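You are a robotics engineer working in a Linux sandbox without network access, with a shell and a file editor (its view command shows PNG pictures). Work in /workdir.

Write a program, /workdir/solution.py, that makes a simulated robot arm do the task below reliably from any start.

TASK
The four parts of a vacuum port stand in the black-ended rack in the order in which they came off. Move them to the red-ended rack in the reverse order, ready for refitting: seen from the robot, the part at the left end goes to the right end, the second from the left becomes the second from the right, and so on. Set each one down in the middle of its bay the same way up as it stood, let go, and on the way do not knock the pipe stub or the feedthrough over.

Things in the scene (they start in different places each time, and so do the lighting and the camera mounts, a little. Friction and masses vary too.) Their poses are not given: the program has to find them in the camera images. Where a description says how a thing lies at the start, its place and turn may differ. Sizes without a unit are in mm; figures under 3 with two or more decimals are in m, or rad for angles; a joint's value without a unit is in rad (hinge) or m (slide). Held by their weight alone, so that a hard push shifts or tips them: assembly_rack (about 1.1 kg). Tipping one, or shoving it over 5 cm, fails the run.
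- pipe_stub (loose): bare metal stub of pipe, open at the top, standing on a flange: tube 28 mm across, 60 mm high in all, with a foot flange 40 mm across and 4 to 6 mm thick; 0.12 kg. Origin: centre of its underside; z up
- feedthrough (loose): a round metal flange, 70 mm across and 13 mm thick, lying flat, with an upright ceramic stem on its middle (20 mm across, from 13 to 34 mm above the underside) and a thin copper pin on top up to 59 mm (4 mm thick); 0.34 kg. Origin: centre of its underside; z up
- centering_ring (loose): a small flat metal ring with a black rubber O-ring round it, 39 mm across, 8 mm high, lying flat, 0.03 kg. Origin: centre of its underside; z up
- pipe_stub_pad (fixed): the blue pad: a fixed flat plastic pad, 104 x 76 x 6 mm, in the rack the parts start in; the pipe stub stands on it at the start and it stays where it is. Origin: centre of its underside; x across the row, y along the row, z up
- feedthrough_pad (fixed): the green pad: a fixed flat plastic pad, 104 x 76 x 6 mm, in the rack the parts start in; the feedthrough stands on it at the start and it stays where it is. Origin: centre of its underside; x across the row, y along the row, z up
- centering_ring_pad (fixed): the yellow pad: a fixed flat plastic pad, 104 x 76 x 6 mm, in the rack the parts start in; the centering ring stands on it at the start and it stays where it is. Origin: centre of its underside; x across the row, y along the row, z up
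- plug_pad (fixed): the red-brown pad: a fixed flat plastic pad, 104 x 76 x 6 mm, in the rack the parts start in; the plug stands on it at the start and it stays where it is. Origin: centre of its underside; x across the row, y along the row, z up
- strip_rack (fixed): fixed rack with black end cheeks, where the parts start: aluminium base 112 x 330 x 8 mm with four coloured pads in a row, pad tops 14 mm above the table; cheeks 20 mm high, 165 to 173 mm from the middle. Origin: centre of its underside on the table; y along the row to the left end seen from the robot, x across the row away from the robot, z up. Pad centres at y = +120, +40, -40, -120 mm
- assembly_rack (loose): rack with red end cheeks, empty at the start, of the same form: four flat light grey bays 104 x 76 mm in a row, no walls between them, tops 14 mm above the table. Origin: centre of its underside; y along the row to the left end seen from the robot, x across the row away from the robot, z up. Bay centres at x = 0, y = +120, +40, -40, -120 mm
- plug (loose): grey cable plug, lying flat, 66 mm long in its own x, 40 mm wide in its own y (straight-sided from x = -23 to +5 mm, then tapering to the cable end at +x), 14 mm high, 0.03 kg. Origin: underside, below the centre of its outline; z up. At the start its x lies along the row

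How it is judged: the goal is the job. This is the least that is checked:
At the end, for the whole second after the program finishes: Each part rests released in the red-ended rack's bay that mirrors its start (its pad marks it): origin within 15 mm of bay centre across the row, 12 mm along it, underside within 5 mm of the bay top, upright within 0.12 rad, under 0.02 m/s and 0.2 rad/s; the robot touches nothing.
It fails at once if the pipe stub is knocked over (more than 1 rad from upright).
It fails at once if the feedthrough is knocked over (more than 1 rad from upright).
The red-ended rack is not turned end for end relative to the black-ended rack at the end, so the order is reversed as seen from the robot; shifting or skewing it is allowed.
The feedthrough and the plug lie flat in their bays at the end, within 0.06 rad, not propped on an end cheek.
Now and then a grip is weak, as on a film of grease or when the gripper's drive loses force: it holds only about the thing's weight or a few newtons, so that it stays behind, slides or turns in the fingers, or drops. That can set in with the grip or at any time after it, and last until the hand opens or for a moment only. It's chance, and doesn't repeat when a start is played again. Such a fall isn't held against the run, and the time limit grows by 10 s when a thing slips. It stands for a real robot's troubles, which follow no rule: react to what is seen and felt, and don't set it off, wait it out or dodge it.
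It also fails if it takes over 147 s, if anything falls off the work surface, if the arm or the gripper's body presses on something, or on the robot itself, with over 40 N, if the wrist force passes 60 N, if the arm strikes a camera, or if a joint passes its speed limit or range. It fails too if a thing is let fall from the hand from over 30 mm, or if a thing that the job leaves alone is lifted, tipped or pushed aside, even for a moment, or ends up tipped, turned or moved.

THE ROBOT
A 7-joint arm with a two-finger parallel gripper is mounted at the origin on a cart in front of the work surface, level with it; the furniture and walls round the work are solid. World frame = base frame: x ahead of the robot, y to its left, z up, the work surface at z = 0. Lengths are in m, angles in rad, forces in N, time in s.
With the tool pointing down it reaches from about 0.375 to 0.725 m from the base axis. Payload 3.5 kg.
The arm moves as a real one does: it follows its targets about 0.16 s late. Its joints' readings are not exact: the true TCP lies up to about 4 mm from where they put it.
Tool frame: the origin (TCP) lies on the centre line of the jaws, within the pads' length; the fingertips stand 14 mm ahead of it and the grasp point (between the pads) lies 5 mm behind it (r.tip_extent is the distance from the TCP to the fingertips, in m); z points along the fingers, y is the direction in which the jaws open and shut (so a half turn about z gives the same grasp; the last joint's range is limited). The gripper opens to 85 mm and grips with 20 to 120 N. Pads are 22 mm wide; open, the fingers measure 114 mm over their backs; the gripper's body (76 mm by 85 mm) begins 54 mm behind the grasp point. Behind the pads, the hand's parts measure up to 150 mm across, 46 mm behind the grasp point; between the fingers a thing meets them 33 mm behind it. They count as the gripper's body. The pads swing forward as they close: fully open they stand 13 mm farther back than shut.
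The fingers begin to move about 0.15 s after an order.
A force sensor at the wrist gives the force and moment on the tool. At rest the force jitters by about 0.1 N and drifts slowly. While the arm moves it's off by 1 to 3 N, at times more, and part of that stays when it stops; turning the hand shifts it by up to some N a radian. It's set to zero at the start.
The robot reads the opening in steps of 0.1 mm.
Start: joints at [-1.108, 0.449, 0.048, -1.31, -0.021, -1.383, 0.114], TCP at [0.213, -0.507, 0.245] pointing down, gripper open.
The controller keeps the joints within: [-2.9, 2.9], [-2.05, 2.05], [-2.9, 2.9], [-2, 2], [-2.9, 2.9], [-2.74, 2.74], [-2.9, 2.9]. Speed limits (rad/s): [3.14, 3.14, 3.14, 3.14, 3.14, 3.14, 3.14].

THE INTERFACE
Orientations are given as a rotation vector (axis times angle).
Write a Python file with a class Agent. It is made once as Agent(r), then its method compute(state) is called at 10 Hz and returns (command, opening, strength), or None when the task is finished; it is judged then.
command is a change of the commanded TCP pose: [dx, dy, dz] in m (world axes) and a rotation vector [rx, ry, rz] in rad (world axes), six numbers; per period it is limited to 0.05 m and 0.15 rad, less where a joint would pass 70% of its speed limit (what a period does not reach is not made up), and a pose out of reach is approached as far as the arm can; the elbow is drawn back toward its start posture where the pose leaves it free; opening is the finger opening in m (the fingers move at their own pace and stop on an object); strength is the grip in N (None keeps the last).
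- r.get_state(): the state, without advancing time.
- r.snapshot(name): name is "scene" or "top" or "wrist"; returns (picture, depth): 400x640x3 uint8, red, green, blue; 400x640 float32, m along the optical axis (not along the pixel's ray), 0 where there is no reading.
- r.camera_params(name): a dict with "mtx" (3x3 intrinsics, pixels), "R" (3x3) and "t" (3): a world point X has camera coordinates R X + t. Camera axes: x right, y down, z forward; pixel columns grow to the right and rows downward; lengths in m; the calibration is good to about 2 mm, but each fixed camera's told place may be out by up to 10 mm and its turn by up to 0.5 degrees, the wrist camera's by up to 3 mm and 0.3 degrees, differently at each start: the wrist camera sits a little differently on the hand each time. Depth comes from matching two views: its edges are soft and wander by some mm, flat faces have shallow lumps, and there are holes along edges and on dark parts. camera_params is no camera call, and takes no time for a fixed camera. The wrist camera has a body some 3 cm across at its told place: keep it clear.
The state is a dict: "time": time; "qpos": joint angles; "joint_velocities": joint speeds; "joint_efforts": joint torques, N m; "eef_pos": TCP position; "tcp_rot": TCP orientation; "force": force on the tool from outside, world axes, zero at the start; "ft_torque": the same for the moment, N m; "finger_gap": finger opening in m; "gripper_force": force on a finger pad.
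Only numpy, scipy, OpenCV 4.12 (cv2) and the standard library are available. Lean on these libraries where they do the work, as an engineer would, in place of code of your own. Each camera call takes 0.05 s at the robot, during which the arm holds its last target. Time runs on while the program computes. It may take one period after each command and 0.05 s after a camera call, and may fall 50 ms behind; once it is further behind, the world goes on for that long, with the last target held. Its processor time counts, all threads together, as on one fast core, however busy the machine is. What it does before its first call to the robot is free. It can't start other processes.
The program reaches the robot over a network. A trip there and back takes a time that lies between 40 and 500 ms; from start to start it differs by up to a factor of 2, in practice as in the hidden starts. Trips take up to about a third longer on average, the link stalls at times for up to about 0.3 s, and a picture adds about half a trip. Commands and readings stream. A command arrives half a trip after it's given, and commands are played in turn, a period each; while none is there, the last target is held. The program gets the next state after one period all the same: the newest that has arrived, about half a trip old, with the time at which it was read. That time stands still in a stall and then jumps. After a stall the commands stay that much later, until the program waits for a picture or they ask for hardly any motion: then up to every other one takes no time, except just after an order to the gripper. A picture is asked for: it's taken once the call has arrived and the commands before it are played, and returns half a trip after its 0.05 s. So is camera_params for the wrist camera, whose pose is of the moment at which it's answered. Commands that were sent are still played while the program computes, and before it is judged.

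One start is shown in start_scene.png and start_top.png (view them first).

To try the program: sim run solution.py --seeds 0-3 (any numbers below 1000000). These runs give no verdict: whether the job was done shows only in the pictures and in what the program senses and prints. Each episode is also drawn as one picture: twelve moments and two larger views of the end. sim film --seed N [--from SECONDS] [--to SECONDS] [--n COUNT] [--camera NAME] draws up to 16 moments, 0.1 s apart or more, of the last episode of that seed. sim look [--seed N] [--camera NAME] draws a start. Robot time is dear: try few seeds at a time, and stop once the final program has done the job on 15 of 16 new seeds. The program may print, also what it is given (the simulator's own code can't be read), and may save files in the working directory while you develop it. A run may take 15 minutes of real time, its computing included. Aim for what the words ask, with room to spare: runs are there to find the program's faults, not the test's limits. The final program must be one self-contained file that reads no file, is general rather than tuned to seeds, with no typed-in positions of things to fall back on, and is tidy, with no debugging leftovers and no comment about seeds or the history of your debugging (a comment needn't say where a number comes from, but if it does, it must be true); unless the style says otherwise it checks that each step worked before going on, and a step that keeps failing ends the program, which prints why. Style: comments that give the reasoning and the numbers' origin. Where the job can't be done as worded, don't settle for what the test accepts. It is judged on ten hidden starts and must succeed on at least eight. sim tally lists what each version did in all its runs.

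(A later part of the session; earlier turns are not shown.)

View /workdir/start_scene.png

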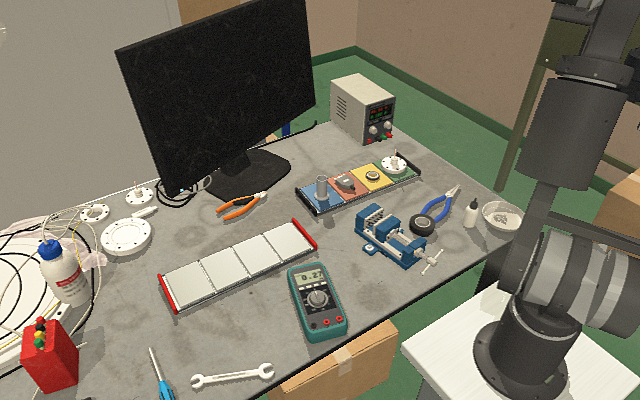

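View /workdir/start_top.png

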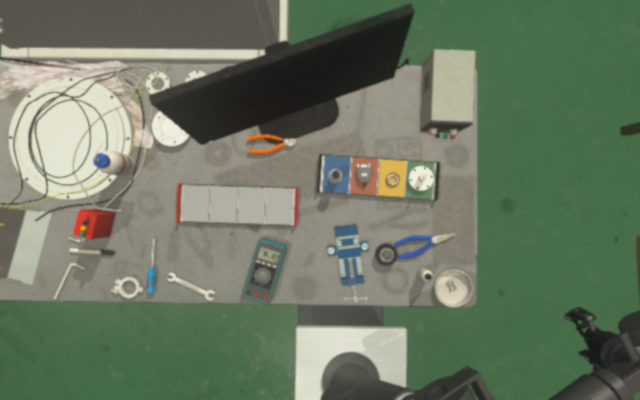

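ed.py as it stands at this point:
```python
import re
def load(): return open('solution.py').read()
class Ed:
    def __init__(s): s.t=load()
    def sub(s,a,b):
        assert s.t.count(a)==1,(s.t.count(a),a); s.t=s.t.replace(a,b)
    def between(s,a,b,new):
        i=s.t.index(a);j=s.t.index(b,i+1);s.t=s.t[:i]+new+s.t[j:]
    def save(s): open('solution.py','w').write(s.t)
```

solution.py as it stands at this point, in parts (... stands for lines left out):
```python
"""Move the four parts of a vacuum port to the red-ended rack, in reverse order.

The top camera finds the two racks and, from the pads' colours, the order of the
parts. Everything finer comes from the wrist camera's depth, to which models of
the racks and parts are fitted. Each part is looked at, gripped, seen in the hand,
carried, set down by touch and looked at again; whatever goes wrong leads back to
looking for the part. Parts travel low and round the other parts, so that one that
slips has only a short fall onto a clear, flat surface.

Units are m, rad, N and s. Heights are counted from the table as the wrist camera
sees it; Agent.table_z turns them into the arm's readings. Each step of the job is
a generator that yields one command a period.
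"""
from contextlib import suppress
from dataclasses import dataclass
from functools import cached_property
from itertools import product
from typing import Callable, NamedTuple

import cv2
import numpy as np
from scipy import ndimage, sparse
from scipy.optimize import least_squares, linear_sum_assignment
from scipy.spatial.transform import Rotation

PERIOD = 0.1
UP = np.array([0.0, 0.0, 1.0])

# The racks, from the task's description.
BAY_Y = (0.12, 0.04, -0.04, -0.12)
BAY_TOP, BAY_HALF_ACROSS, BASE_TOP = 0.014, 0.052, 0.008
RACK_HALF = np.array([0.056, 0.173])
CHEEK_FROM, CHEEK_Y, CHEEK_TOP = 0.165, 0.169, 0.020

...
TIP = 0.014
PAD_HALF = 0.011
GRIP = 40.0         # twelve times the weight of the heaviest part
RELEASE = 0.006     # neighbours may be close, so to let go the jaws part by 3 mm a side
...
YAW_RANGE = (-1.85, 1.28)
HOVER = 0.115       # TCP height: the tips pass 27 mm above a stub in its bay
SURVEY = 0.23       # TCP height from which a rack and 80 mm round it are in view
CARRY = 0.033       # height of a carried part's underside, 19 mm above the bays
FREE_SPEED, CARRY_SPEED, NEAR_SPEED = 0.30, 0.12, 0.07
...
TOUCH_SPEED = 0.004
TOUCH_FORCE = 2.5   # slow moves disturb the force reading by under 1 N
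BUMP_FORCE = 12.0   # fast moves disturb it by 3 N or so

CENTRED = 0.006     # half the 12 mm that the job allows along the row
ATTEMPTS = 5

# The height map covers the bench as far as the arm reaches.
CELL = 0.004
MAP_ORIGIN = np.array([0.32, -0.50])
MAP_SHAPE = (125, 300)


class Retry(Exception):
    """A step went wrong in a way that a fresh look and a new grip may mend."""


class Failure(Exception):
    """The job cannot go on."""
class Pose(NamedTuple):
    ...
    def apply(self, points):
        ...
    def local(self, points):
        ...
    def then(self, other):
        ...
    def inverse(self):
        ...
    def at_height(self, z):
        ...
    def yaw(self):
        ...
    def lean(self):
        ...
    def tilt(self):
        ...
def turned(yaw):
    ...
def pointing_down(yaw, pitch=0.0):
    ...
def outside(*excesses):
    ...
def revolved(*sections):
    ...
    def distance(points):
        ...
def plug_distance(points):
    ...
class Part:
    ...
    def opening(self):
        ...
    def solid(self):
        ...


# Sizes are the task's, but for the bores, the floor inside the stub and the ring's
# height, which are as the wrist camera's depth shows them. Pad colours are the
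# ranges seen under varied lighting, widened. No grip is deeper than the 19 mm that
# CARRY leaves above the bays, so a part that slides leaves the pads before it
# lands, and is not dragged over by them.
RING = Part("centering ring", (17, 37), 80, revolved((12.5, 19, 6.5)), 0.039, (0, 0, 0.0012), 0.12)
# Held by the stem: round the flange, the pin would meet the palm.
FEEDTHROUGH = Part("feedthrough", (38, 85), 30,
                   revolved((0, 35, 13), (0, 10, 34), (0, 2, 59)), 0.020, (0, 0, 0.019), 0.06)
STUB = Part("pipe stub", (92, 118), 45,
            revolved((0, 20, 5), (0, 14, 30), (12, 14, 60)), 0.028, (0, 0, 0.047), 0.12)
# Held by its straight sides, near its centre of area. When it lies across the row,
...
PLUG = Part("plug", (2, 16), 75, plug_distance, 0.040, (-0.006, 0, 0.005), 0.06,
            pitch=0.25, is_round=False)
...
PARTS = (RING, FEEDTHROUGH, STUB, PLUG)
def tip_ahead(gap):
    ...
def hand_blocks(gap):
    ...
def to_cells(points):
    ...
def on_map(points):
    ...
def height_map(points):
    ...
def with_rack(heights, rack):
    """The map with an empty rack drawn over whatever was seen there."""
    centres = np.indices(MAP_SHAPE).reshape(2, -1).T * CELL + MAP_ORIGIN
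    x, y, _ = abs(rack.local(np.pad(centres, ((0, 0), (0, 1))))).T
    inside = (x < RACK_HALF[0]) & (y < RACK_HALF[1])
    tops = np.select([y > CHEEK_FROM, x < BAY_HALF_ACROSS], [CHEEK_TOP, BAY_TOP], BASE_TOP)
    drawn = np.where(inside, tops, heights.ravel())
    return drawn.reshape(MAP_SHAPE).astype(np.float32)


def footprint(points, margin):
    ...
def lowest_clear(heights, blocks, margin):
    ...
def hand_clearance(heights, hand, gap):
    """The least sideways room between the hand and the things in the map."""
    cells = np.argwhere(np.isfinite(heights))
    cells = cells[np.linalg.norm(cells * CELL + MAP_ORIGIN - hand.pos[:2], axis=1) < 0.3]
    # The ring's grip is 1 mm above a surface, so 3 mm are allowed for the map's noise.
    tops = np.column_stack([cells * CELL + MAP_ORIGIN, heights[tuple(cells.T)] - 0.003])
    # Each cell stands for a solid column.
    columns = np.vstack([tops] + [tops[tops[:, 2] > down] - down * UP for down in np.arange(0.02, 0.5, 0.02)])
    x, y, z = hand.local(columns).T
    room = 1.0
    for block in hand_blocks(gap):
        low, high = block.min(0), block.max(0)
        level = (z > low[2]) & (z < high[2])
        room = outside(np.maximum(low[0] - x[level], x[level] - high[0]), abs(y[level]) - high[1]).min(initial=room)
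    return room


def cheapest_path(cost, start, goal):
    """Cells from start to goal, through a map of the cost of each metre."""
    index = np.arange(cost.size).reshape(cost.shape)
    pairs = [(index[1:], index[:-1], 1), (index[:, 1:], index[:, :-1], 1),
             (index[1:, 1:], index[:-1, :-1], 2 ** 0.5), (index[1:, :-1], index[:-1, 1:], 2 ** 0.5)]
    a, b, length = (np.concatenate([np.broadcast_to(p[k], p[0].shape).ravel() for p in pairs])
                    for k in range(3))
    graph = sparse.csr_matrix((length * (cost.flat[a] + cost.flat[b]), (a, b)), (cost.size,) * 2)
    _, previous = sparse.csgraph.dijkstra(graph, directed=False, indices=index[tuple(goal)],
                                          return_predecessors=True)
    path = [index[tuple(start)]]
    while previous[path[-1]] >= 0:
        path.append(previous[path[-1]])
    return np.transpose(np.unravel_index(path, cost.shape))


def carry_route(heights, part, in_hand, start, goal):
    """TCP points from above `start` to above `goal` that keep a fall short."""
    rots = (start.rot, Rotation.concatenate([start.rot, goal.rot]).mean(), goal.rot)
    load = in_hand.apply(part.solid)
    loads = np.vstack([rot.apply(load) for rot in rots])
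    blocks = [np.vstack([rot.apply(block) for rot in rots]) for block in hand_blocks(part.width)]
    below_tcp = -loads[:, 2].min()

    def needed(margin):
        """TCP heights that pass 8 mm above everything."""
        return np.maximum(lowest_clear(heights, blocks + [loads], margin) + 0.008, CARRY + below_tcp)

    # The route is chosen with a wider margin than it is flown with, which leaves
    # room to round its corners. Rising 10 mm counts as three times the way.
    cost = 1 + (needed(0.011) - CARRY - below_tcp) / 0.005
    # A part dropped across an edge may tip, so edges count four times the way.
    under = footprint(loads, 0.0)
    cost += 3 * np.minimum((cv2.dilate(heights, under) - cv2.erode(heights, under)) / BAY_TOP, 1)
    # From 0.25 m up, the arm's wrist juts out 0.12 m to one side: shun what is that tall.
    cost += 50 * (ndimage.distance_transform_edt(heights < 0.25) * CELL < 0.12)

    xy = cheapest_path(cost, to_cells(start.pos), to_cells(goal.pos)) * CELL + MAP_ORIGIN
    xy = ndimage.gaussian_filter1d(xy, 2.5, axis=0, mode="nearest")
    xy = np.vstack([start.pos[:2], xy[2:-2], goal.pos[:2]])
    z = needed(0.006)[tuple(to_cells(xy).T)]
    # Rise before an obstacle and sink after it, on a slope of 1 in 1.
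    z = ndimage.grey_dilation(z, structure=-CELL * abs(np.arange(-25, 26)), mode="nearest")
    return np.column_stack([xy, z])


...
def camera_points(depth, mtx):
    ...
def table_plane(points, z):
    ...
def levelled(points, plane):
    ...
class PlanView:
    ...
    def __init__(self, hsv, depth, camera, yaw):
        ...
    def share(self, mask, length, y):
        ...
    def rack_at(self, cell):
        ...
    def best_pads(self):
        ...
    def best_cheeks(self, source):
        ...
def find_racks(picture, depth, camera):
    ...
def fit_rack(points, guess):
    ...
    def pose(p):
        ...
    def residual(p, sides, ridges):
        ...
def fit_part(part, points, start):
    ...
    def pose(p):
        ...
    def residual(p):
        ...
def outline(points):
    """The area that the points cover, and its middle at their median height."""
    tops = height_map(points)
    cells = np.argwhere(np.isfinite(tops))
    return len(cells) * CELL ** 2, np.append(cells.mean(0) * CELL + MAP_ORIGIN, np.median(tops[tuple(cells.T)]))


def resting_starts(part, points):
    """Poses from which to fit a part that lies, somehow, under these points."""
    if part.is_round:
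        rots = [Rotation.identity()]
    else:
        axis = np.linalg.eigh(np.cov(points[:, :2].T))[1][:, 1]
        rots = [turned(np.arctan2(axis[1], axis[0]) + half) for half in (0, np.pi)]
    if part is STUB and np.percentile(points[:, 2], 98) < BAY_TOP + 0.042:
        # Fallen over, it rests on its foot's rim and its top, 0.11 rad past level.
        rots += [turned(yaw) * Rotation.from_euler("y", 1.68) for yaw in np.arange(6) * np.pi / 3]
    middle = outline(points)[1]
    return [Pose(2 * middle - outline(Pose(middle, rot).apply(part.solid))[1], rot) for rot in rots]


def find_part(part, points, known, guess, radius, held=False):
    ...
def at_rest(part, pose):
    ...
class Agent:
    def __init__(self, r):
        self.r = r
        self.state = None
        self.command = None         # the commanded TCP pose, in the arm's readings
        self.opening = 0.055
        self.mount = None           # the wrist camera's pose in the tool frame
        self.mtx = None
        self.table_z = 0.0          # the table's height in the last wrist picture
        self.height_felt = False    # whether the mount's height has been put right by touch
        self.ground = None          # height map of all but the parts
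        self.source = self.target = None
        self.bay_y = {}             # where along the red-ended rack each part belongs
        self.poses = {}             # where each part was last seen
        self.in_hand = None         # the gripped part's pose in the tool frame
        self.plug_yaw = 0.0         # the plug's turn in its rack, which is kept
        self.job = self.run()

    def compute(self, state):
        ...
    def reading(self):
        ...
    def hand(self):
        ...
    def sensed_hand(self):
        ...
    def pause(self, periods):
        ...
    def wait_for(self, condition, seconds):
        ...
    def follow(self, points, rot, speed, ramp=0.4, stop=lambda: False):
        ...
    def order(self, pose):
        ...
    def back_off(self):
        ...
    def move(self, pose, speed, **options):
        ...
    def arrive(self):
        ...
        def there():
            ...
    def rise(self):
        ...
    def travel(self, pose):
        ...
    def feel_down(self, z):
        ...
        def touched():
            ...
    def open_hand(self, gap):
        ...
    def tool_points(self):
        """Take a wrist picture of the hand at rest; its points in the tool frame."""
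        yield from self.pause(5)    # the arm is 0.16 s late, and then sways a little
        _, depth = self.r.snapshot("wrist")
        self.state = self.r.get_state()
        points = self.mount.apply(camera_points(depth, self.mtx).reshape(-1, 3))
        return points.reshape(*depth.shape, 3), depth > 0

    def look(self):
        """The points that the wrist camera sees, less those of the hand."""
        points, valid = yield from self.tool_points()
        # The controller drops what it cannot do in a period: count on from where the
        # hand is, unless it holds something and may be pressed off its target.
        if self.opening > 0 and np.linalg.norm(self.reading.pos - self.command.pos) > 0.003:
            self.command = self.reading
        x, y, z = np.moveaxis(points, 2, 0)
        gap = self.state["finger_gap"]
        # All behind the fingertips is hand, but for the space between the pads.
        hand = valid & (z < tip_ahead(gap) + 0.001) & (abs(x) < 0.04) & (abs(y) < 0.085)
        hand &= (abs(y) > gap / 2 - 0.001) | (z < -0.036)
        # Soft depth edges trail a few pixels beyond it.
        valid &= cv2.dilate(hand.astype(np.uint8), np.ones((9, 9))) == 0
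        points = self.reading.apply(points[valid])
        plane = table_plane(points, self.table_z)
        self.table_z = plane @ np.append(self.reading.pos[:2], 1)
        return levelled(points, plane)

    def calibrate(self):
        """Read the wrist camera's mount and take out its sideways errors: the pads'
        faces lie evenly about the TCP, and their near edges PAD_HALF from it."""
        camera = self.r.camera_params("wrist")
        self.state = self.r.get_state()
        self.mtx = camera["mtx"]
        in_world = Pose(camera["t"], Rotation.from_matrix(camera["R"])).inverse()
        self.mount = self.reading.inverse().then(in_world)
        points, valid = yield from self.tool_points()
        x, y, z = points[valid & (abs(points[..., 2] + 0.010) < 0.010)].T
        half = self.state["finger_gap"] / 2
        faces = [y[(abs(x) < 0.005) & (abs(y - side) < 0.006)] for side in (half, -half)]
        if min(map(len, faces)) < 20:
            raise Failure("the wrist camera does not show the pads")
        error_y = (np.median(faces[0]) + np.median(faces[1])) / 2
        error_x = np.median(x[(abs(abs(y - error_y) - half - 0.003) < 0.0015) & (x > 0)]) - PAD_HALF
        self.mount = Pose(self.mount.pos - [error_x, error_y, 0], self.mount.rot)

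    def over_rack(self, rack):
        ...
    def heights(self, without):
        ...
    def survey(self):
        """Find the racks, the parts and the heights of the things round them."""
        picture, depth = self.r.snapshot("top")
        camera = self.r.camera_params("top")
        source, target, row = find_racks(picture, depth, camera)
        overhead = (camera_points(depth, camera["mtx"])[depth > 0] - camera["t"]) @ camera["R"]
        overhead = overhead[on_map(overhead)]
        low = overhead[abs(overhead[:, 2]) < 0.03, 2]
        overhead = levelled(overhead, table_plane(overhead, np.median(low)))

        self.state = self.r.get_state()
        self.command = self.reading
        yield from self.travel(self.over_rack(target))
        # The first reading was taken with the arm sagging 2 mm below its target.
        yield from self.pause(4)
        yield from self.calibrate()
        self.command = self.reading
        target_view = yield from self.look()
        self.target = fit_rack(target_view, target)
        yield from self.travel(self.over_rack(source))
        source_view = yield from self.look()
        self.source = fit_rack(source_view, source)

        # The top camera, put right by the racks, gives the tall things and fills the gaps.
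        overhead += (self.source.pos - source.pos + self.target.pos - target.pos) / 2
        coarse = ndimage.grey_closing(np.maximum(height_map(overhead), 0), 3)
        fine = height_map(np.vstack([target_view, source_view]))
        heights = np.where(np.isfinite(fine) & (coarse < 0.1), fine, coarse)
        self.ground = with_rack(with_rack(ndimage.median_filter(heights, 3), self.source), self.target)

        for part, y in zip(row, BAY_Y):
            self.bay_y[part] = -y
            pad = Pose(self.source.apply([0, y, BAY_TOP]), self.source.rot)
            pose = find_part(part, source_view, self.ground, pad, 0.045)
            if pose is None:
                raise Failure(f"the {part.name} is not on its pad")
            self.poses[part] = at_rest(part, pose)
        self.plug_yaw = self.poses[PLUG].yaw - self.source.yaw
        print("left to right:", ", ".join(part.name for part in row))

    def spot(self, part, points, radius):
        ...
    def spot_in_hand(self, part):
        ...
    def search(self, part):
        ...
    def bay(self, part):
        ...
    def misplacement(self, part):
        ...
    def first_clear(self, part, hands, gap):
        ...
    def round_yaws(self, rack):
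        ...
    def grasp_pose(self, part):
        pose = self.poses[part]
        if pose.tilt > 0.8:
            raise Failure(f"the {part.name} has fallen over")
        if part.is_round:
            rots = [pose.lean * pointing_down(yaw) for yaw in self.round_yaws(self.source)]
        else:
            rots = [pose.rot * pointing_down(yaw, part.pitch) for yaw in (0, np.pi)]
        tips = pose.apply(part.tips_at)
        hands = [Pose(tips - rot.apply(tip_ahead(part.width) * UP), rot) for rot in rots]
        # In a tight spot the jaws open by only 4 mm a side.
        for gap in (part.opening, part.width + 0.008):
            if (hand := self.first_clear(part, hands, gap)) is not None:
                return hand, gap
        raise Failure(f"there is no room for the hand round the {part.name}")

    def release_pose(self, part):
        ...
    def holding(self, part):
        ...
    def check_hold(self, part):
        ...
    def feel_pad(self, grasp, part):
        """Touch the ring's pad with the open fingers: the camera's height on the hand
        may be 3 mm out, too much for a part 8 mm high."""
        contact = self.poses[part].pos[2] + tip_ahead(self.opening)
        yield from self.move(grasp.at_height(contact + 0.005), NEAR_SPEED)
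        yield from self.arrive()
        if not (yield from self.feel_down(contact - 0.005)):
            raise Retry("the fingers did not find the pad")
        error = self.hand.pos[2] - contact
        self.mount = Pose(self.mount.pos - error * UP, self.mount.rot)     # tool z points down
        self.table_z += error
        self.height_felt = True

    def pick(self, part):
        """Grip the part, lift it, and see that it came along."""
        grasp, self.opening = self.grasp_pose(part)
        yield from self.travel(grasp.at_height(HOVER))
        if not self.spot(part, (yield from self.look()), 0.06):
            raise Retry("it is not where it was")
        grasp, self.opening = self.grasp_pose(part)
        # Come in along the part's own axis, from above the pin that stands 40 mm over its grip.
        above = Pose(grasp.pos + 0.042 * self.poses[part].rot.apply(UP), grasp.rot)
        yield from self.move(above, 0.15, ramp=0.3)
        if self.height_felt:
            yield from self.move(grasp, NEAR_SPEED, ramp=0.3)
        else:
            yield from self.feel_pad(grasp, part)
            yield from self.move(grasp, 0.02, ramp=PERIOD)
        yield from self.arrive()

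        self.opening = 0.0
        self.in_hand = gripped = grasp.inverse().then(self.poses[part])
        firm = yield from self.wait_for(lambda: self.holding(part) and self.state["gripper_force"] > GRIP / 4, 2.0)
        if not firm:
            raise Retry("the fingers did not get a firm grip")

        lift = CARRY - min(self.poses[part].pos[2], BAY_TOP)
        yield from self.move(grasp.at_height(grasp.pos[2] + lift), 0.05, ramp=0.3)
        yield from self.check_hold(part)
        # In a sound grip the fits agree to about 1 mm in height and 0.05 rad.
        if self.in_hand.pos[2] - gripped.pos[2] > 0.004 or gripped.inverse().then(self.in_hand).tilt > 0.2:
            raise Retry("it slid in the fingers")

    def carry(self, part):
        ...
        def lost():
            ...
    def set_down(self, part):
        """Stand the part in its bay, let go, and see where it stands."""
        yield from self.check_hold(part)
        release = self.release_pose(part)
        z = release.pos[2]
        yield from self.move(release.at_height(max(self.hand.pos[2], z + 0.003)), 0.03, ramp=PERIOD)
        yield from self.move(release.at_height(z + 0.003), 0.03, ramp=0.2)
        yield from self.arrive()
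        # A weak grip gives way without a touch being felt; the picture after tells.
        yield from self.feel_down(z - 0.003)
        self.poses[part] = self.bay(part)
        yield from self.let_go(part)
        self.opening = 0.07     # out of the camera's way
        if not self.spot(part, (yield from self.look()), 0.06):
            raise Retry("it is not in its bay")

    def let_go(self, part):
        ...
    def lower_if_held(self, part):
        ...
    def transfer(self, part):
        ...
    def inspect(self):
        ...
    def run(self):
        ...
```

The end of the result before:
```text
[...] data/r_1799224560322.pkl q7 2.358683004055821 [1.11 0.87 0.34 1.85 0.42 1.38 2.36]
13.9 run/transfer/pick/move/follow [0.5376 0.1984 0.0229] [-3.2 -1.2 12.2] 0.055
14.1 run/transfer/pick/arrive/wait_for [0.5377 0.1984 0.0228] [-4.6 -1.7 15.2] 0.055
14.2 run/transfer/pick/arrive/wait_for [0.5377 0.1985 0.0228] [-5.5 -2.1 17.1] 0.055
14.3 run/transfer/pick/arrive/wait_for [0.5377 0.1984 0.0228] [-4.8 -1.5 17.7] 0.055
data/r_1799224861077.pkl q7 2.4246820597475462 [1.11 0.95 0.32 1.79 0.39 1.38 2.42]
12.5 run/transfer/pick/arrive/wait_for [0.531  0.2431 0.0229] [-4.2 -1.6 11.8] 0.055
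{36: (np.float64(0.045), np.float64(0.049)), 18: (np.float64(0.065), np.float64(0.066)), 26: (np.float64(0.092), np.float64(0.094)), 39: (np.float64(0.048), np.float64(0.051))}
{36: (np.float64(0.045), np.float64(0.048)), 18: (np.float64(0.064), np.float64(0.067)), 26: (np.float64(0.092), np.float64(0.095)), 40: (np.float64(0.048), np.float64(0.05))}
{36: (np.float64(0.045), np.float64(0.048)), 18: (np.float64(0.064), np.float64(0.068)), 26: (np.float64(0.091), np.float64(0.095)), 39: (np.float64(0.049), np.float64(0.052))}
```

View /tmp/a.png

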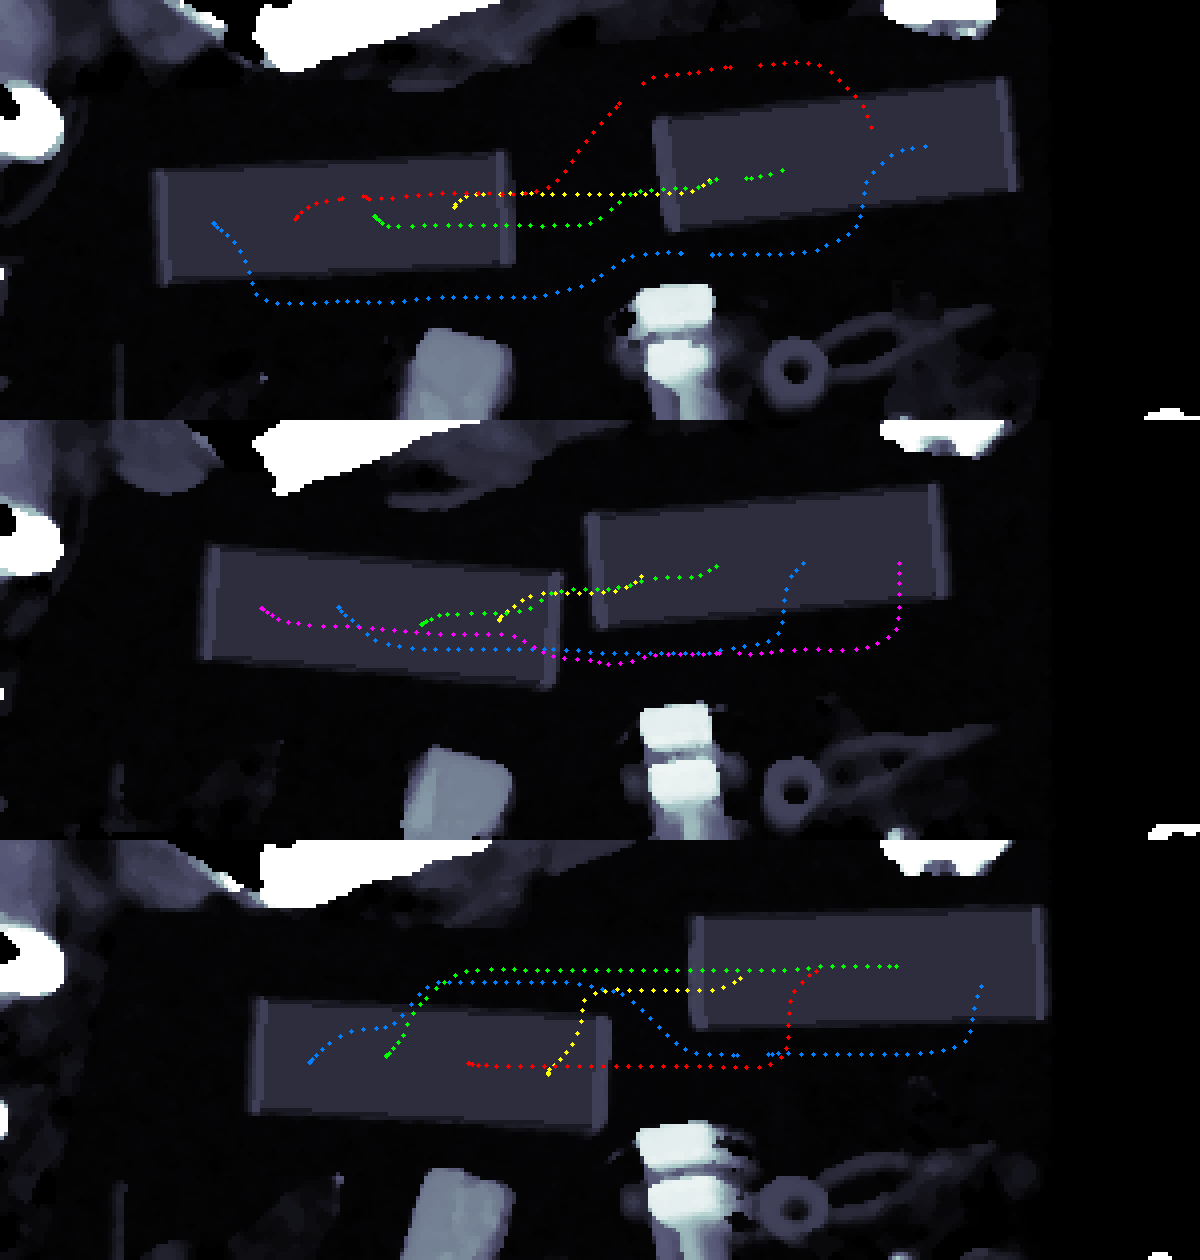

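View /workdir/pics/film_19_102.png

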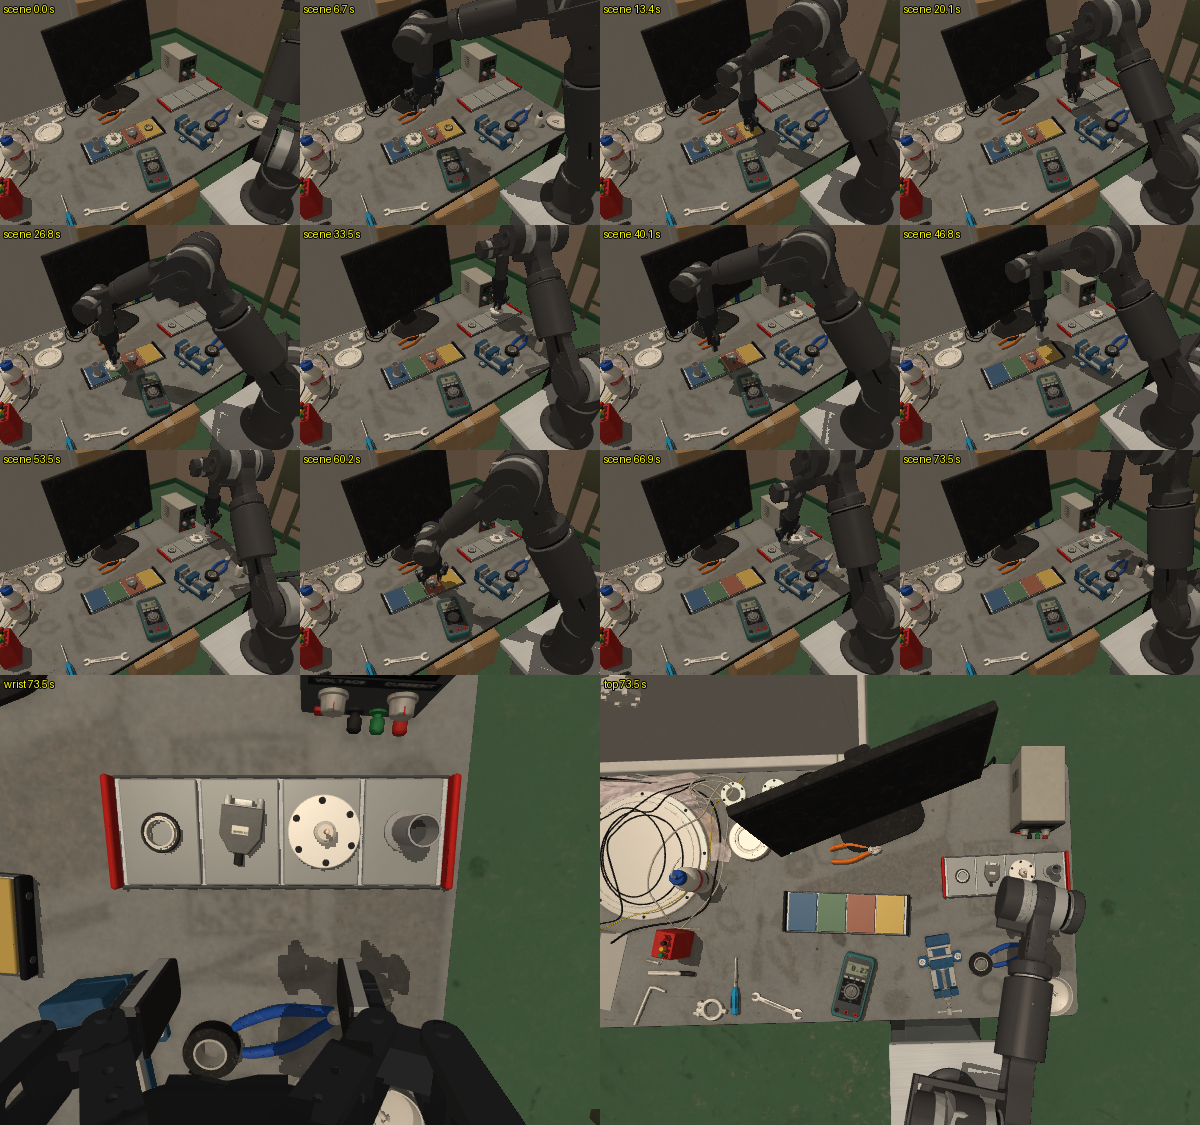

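```bash
cd /workdir; cat > e9.py <<'E'
from ed import *
e=Ed()
e.sub('''so that one that
slips has only a short fall onto a clear, flat surface.''','''so that one that
slips has only a short fall, and cannot knock another over.''')
e.sub('from scipy.spatial','from scipy.sparse.csgraph import dijkstra\nfrom scipy.spatial')
e.sub('''sparse.csgraph.dijkstra(graph, directed=False, indices=index[tuple(goal)],
                                          return_predecessors=True)''','dijkstra(graph, directed=False, indices=index[tuple(goal)], return_predecessors=True)')
e.sub('(0, 0, 0.0012)','(0, 0, 0.0016)')
e.sub("The ring's grip is 1 mm above a surface, so","The ring's grip is just above a surface, so")
e.t=e.t.replace('outline(','coverage(')
e.sub('''MAP_SHAPE = (125, 300)
''','''MAP_SHAPE = (125, 300)
CELL_CENTRES = np.moveaxis(np.indices(MAP_SHAPE), 0, -1) * CELL + MAP_ORIGIN
''')
e.sub('''    centres = np.indices(MAP_SHAPE).reshape(2, -1).T * CELL + MAP_ORIGIN
    x, y, _ = abs(rack.local(np.pad(centres, ((0, 0), (0, 1))))).T''','''    x, y, _ = abs(rack.local(np.pad(CELL_CENTRES.reshape(-1, 2), ((0, 0), (0, 1))))).T''')
e.sub('''    cells = np.argwhere(np.isfinite(heights))
    cells = cells[np.linalg.norm(cells * CELL + MAP_ORIGIN - hand.pos[:2], axis=1) < 0.3]
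''','''    near = np.linalg.norm(CELL_CENTRES - hand.pos[:2], axis=2) < 0.3
''')
e.sub("[cells * CELL + MAP_ORIGIN, heights[tuple(cells.T)] - 0.003]","[CELL_CENTRES[near], heights[near] - 0.003]")
e.sub('''    cells = np.argwhere(np.isfinite(tops))
    return len(cells) * CELL ** 2, np.append(cells.mean(0) * CELL + MAP_ORIGIN, np.median(tops[tuple(cells.T)]))''','''    covered = np.isfinite(tops)
    return covered.sum() * CELL ** 2, np.append(CELL_CENTRES[covered].mean(0), np.median(tops[covered]))''')
e.sub('''    # A part dropped across an edge''','''    # Where there is room, 20 mm of it are worth twice the way.
    cost += needed(0.020) > CARRY + below_tcp + 0.005
    # A part dropped across an edge''')
e.sub('''
    xy = cheapest_path''','''    # The arm reaches from 0.375 to 0.725 m with the tool upright; when the tool
    # leans, that holds for the wrist, measured at 0.31 m behind the TCP.
    for rot in rots:
        reach = np.linalg.norm(CELL_CENTRES - rot.apply(0.31 * UP)[:2], axis=2)
        cost += 20 * ((reach < 0.39) | (reach > 0.71))

    xy = cheapest_path''')
e.sub('''        # hand is, unless it holds something and may be pressed off its target.
        if self.opening > 0 and np.linalg.norm(self.reading.pos - self.command.pos) > 0.003:''','''        # hand is, unless something is pressing it off its target.
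        pressed = np.linalg.norm(self.state["force"]) > BUMP_FORCE
        if not pressed and np.linalg.norm(self.reading.pos - self.command.pos) > 0.003:''')
e.sub('''        # The first reading was taken with the arm sagging 2 mm below its target.
        yield from self.pause(4)
        yield from self.calibrate()
        self.command = self.reading
''','''        yield from self.calibrate()
        # At the very start the arm reads 2 mm below its target; by now it has settled.
        self.command = self.reading
''')
e.sub('''        camera = self.r.camera_params("wrist")
''','''        yield from self.pause(SETTLE)
        camera = self.r.camera_params("wrist")
''')
e.sub("self.pause(5)    # the arm is 0.16 s late, and then sways a little","self.pause(SETTLE)")
e.sub('''PERIOD = 0.1
''','''PERIOD = 0.1
SETTLE = 5          # periods: the arm is 0.16 s late, and then sways a little
''')
e.sub('''            yield from self.move(grasp, 0.02, ramp=PERIOD)
''','')
e.sub('''        self.height_felt = True
''','''        self.height_felt = True
        # Up to the grip in one step of a few mm, while the touch still disturbs the force.
        yield self.order(grasp.at_height(grasp.pos[2] + self.table_z))
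''')
e.sub("        self.opening = 0.07     # out of the camera's way\n","        self.opening = part.opening     # out of the camera's way\n")
e.sub("# the plug's turn in its rack, which is kept","# the plug's turn in its rack, kept where there is room")
e.sub('''        if part.is_round:
            turns = self.round_yaws(self.target) - self.hand.yaw
        else:
''','''        if part.is_round:
            turns = self.round_yaws(self.target) - self.hand.yaw
        else:
            # The plug's 66 mm also fit along a bay's 76, with the hand away from its neighbours.
''')
e.save()
E
python3 e9.py
cat > tail_off.py <<'E'

_C=Agent
class Agent(_C):
    def __init__(s,r):
        _C.__init__(s,r);s._off=None;s._seen=set()
    def bay(s,part):
        b=_C.bay(s,part);return Pose(b.pos+[.011,.002,0],b.rot) if s._off is part else b
    def set_down(s,part):
        if part in (STUB,PLUG,RING) and part not in s._seen: s._off=part;print('OFFSET',part.name)
        s._seen.add(part)
        try: yield from _C.set_down(s,part)
        finally: s._off=None
E
cat solution.py tail_log.py tail_off.py > offs.py; sim run offs.py --seeds 110; sed -n 730,940p solution.py; awk 'length>115' solution.py
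```

```text
seed 110: ran (102.04 s, 1.16 s of it while the program computed)
  peaks (forces smoothed over 0.04 s; joint_speed as a share of its limit): {'wrist_N': 13.41, 'joint_speed': 0.55}
  printed:
    left to right: pipe stub, feedthrough, centering ring, plug
    OFFSET centering ring
    37.5 s, centering ring: in its bay, 0.7 mm from the middle
    51.8 s, feedthrough: in its bay, 0.6 mm from the middle
    OFFSET pipe stub
    71.8 s, pipe stub: in its bay, 1.1 mm from the middle
    OFFSET plug
    99.0 s, plug: in its bay, 1.7 mm from the middle
    mm from the middles of the bays: centering ring 1.0, feedthrough 1.1, pipe stub 0.3, plug 2.1
    done at 100.4 s
    log 1799225381
seed 110 drawn, picture: /workdir/pics/film_23_110.png
1 run
        coarse = ndimage.grey_closing(np.maximum(height_map(overhead), 0), 3)
        fine = height_map(np.vstack([target_view, source_view]))
        heights = np.where(np.isfinite(fine) & (coarse < 0.1), fine, coarse)
        self.ground = with_rack(with_rack(ndimage.median_filter(heights, 3), self.source), self.target)

        for part, y in zip(row, BAY_Y):
            self.bay_y[part] = -y
            pad = Pose(self.source.apply([0, y, BAY_TOP]), self.source.rot)
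            pose = find_part(part, source_view, self.ground, pad, 0.045)
            if pose is None:
                raise Failure(f"the {part.name} is not on its pad")
            self.poses[part] = at_rest(part, pose)
        self.plug_yaw = self.poses[PLUG].yaw - self.source.yaw
        print("left to right:", ", ".join(part.name for part in row))

    def spot(self, part, points, radius):
        """Update a resting part's pose from these points; gives whether it was found."""
        pose = find_part(part, points, self.heights(part), self.poses[part], radius)
        if pose is not None:
            self.poses[part] = at_rest(part, pose)
        return pose is not None

    def spot_in_hand(self, part):
        """Measure anew how the part sits in the fingers; gives whether it was seen there."""
        points = yield from self.look()
        pose = find_part(part, points, self.heights(part), self.sensed_hand.then(self.in_hand), 0.05, held=True)
        if pose is not None:
            self.poses[part], self.in_hand = pose, self.sensed_hand.inverse().then(pose)
        return pose is not None

    def search(self, part):
        """Find a lost part: from above the place where it went, then from above the racks."""
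        for place in (Pose(self.poses[part].pos * [1, 1, 0], self.target.rot), self.source, self.target):
            yield from self.travel(self.over_rack(place))
            if self.spot(part, (yield from self.look()), 1.0):
                return
        raise Failure(f"the {part.name} is nowhere to be seen")

    # ------------------------------------------------------------ handling

    def bay(self, part):
        return Pose(self.target.apply([0, self.bay_y[part], BAY_TOP]), turned(self.target.yaw + self.plug_yaw))

    def misplacement(self, part):
        """Distance from the middle of its bay, infinite unless it is flat on the rack."""
        pose = self.poses[part]
        if pose.tilt > part.flat or abs(pose.pos[2] - BAY_TOP) > 0.003:
            return np.inf
        return np.linalg.norm((pose.pos - self.bay(part).pos)[:2])

    def first_clear(self, part, hands, gap):
        """Of hand poses in order of liking, the first with 8 mm of room, which covers
        the errors of sight; failing that the roomiest, or None if none has any."""
        heights = self.heights(part)
        best, most = None, 0.0
        for hand in hands:
            if YAW_RANGE[0] < hand.yaw < YAW_RANGE[1]:
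                room = hand_clearance(heights, hand, gap)
                if room > 0.008:
                    return hand
                if room > most:
                    best, most = hand, room
        return best

    def round_yaws(self, rack):
        """Hand yaws for a round part; best is with the jaws shutting across the row."""
        return rack.yaw - np.pi / 2 + np.array(sorted(np.arange(-2, 16) * 0.2, key=abs))

    def grasp_pose(self, part):
        pose = self.poses[part]
        if pose.tilt > 0.8:
            raise Failure(f"the {part.name} has fallen over")
        if part.is_round:
            rots = [pose.lean * pointing_down(yaw) for yaw in self.round_yaws(self.source)]
        else:
            rots = [pose.rot * pointing_down(yaw, part.pitch) for yaw in (0, np.pi)]
        tips = pose.apply(part.tips_at)
        hands = [Pose(tips - rot.apply(tip_ahead(part.width) * UP), rot) for rot in rots]
        # In a tight spot the jaws open by only 4 mm a side.
        for gap in (part.opening, part.width + 0.008):
            if (hand := self.first_clear(part, hands, gap)) is not None:
                return hand, gap
        raise Failure(f"there is no room for the hand round the {part.name}")

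    def release_pose(self, part):
        """The hand's pose that stands the part, as it is held, in its bay."""
        held = self.hand.then(self.in_hand)
        # A small tilt is the fit's noise, not worth following.
        level = self.hand.rot if held.tilt < part.flat else held.lean.inv() * self.hand.rot
        # Rather than swing the arm's wrist far out, put it down and grip it again.
        if -level.apply(UP)[2] < np.cos(part.pitch + 0.2):
            raise Retry("it has turned in the fingers")
        if part.is_round:
            turns = self.round_yaws(self.target) - self.hand.yaw
        else:
            # The plug's 66 mm also fit along a bay's 76, with the hand away from its neighbours.
            turns = self.bay(part).yaw - held.yaw + np.array([0, np.pi, np.pi / 2, -np.pi / 2])
        rots = [turned(turn) * level for turn in turns]
        hands = [Pose(self.bay(part).pos - rot.apply(self.in_hand.pos), rot) for rot in rots]
        if (hand := self.first_clear(part, hands, part.width + RELEASE)) is None:
            raise Retry("held like this, there is no room for the hand at its bay")
        return hand

    def holding(self, part):
        """The pads give: under GRIP the gap was seen to read 1 to 3 mm below the width."""
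        return -0.007 < self.state["finger_gap"] - part.width < 0.003

    def check_hold(self, part):
        seen = yield from self.spot_in_hand(part)
        if not self.holding(part):
            raise Retry("it has left the fingers")
        if not seen:
            raise Retry("it is not to be seen in the hand")

    def feel_pad(self, grasp, part):
        """Touch the ring's pad with the open fingers: the camera's height on the hand
        may be 3 mm out, too much for a part 8 mm high."""
        contact = self.poses[part].pos[2] + tip_ahead(self.opening)
        yield from self.move(grasp.at_height(contact + 0.005), NEAR_SPEED)
        yield from self.arrive()
        if not (yield from self.feel_down(contact - 0.005)):
            raise Retry("the fingers did not find the pad")
        error = self.hand.pos[2] - contact
        self.mount = Pose(self.mount.pos - error * UP, self.mount.rot)     # tool z points down
        self.table_z += error
        self.height_felt = True
        # Up to the grip in one step of a few mm, while the touch still disturbs the force.
        yield self.order(grasp.at_height(grasp.pos[2] + self.table_z))

    def pick(self, part):
        """Grip the part, lift it, and see that it came along."""
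        grasp, self.opening = self.grasp_pose(part)
        yield from self.travel(grasp.at_height(HOVER))
        if not self.spot(part, (yield from self.look()), 0.06):
            raise Retry("it is not where it was")
        grasp, self.opening = self.grasp_pose(part)
        # Come in along the part's own axis, from above the pin that stands 40 mm over its grip.
        above = Pose(grasp.pos + 0.042 * self.poses[part].rot.apply(UP), grasp.rot)
        yield from self.move(above, 0.15, ramp=0.3)
        if self.height_felt:
            yield from self.move(grasp, NEAR_SPEED, ramp=0.3)
        else:
            yield from self.feel_pad(grasp, part)
        yield from self.arrive()

        self.opening = 0.0
        self.in_hand = gripped = grasp.inverse().then(self.poses[part])
        firm = yield from self.wait_for(lambda: self.holding(part) and self.state["gripper_force"] > GRIP / 4, 2.0)
        if not firm:
            raise Retry("the fingers did not get a firm grip")

        lift = CARRY - min(self.poses[part].pos[2], BAY_TOP)
        yield from self.move(grasp.at_height(grasp.pos[2] + lift), 0.05, ramp=0.3)
        yield from self.check_hold(part)
        # In a sound grip the fits agree to about 1 mm in height and 0.05 rad.
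        if self.in_hand.pos[2] - gripped.pos[2] > 0.004 or gripped.inverse().then(self.in_hand).tilt > 0.2:
            raise Retry("it slid in the fingers")

    def carry(self, part):
        goal = self.release_pose(part)
        route = carry_route(self.heights(part), part, self.in_hand, self.hand, goal)

        def lost():
            # Keeps the place at which to look for the part, should it be gone.
            self.poses[part] = self.sensed_hand.then(self.in_hand)
            return not self.holding(part)
        if not (yield from self.follow(route, goal.rot, CARRY_SPEED, ramp=0.6, stop=lost)):
            raise Retry("it slipped out on the way")

    def set_down(self, part):
        """Stand the part in its bay, let go, and see where it stands."""
        yield from self.check_hold(part)
        release = self.release_pose(part)
        z = release.pos[2]
        yield from self.move(release.at_height(max(self.hand.pos[2], z + 0.003)), 0.03, ramp=PERIOD)
        yield from self.move(release.at_height(z + 0.003), 0.03, ramp=0.2)
        yield from self.arrive()
        # A weak grip gives way without a touch being felt; the picture after tells.
        yield from self.feel_down(z - 0.003)
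        self.poses[part] = self.bay(part)
        yield from self.let_go(part)
        self.opening = part.opening     # out of the camera's way
        if not self.spot(part, (yield from self.look()), 0.06):
            raise Retry("it is not in its bay")

    def let_go(self, part):
        yield from self.open_hand(max(self.opening, part.width + RELEASE))
        yield from self.rise()

    def lower_if_held(self, part):
        """After a mishap, bring whatever is still in the fingers down to a surface."""
        if self.opening > 0:
            return
        seen = yield from self.spot_in_hand(part)
        # By now empty fingers have shut; on the feedthrough's pin they would read 2 mm.
        if self.state["finger_gap"] < 0.001:
            return
        fall = CARRY
        if seen:
            solid = self.poses[part].apply(part.solid)
            fall = np.min(solid[:, 2] - self.heights(part)[tuple(to_cells(solid).T)])
        if fall < 0.003:
            return
        bottom = self.hand.pos[2] - fall
        # A bump here only says that it is down.
        with suppress(Retry):
            if seen and fall > 0.006:
                yield from self.move(self.hand.at_height(bottom + 0.006), 0.02)
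                yield from self.arrive()
            yield from self.feel_down(bottom - 0.002)

        room = outside(np.maximum(low[0] - x[level], x[level] - high[0]), abs(y[level]) - high[1]).min(initial=room)
```

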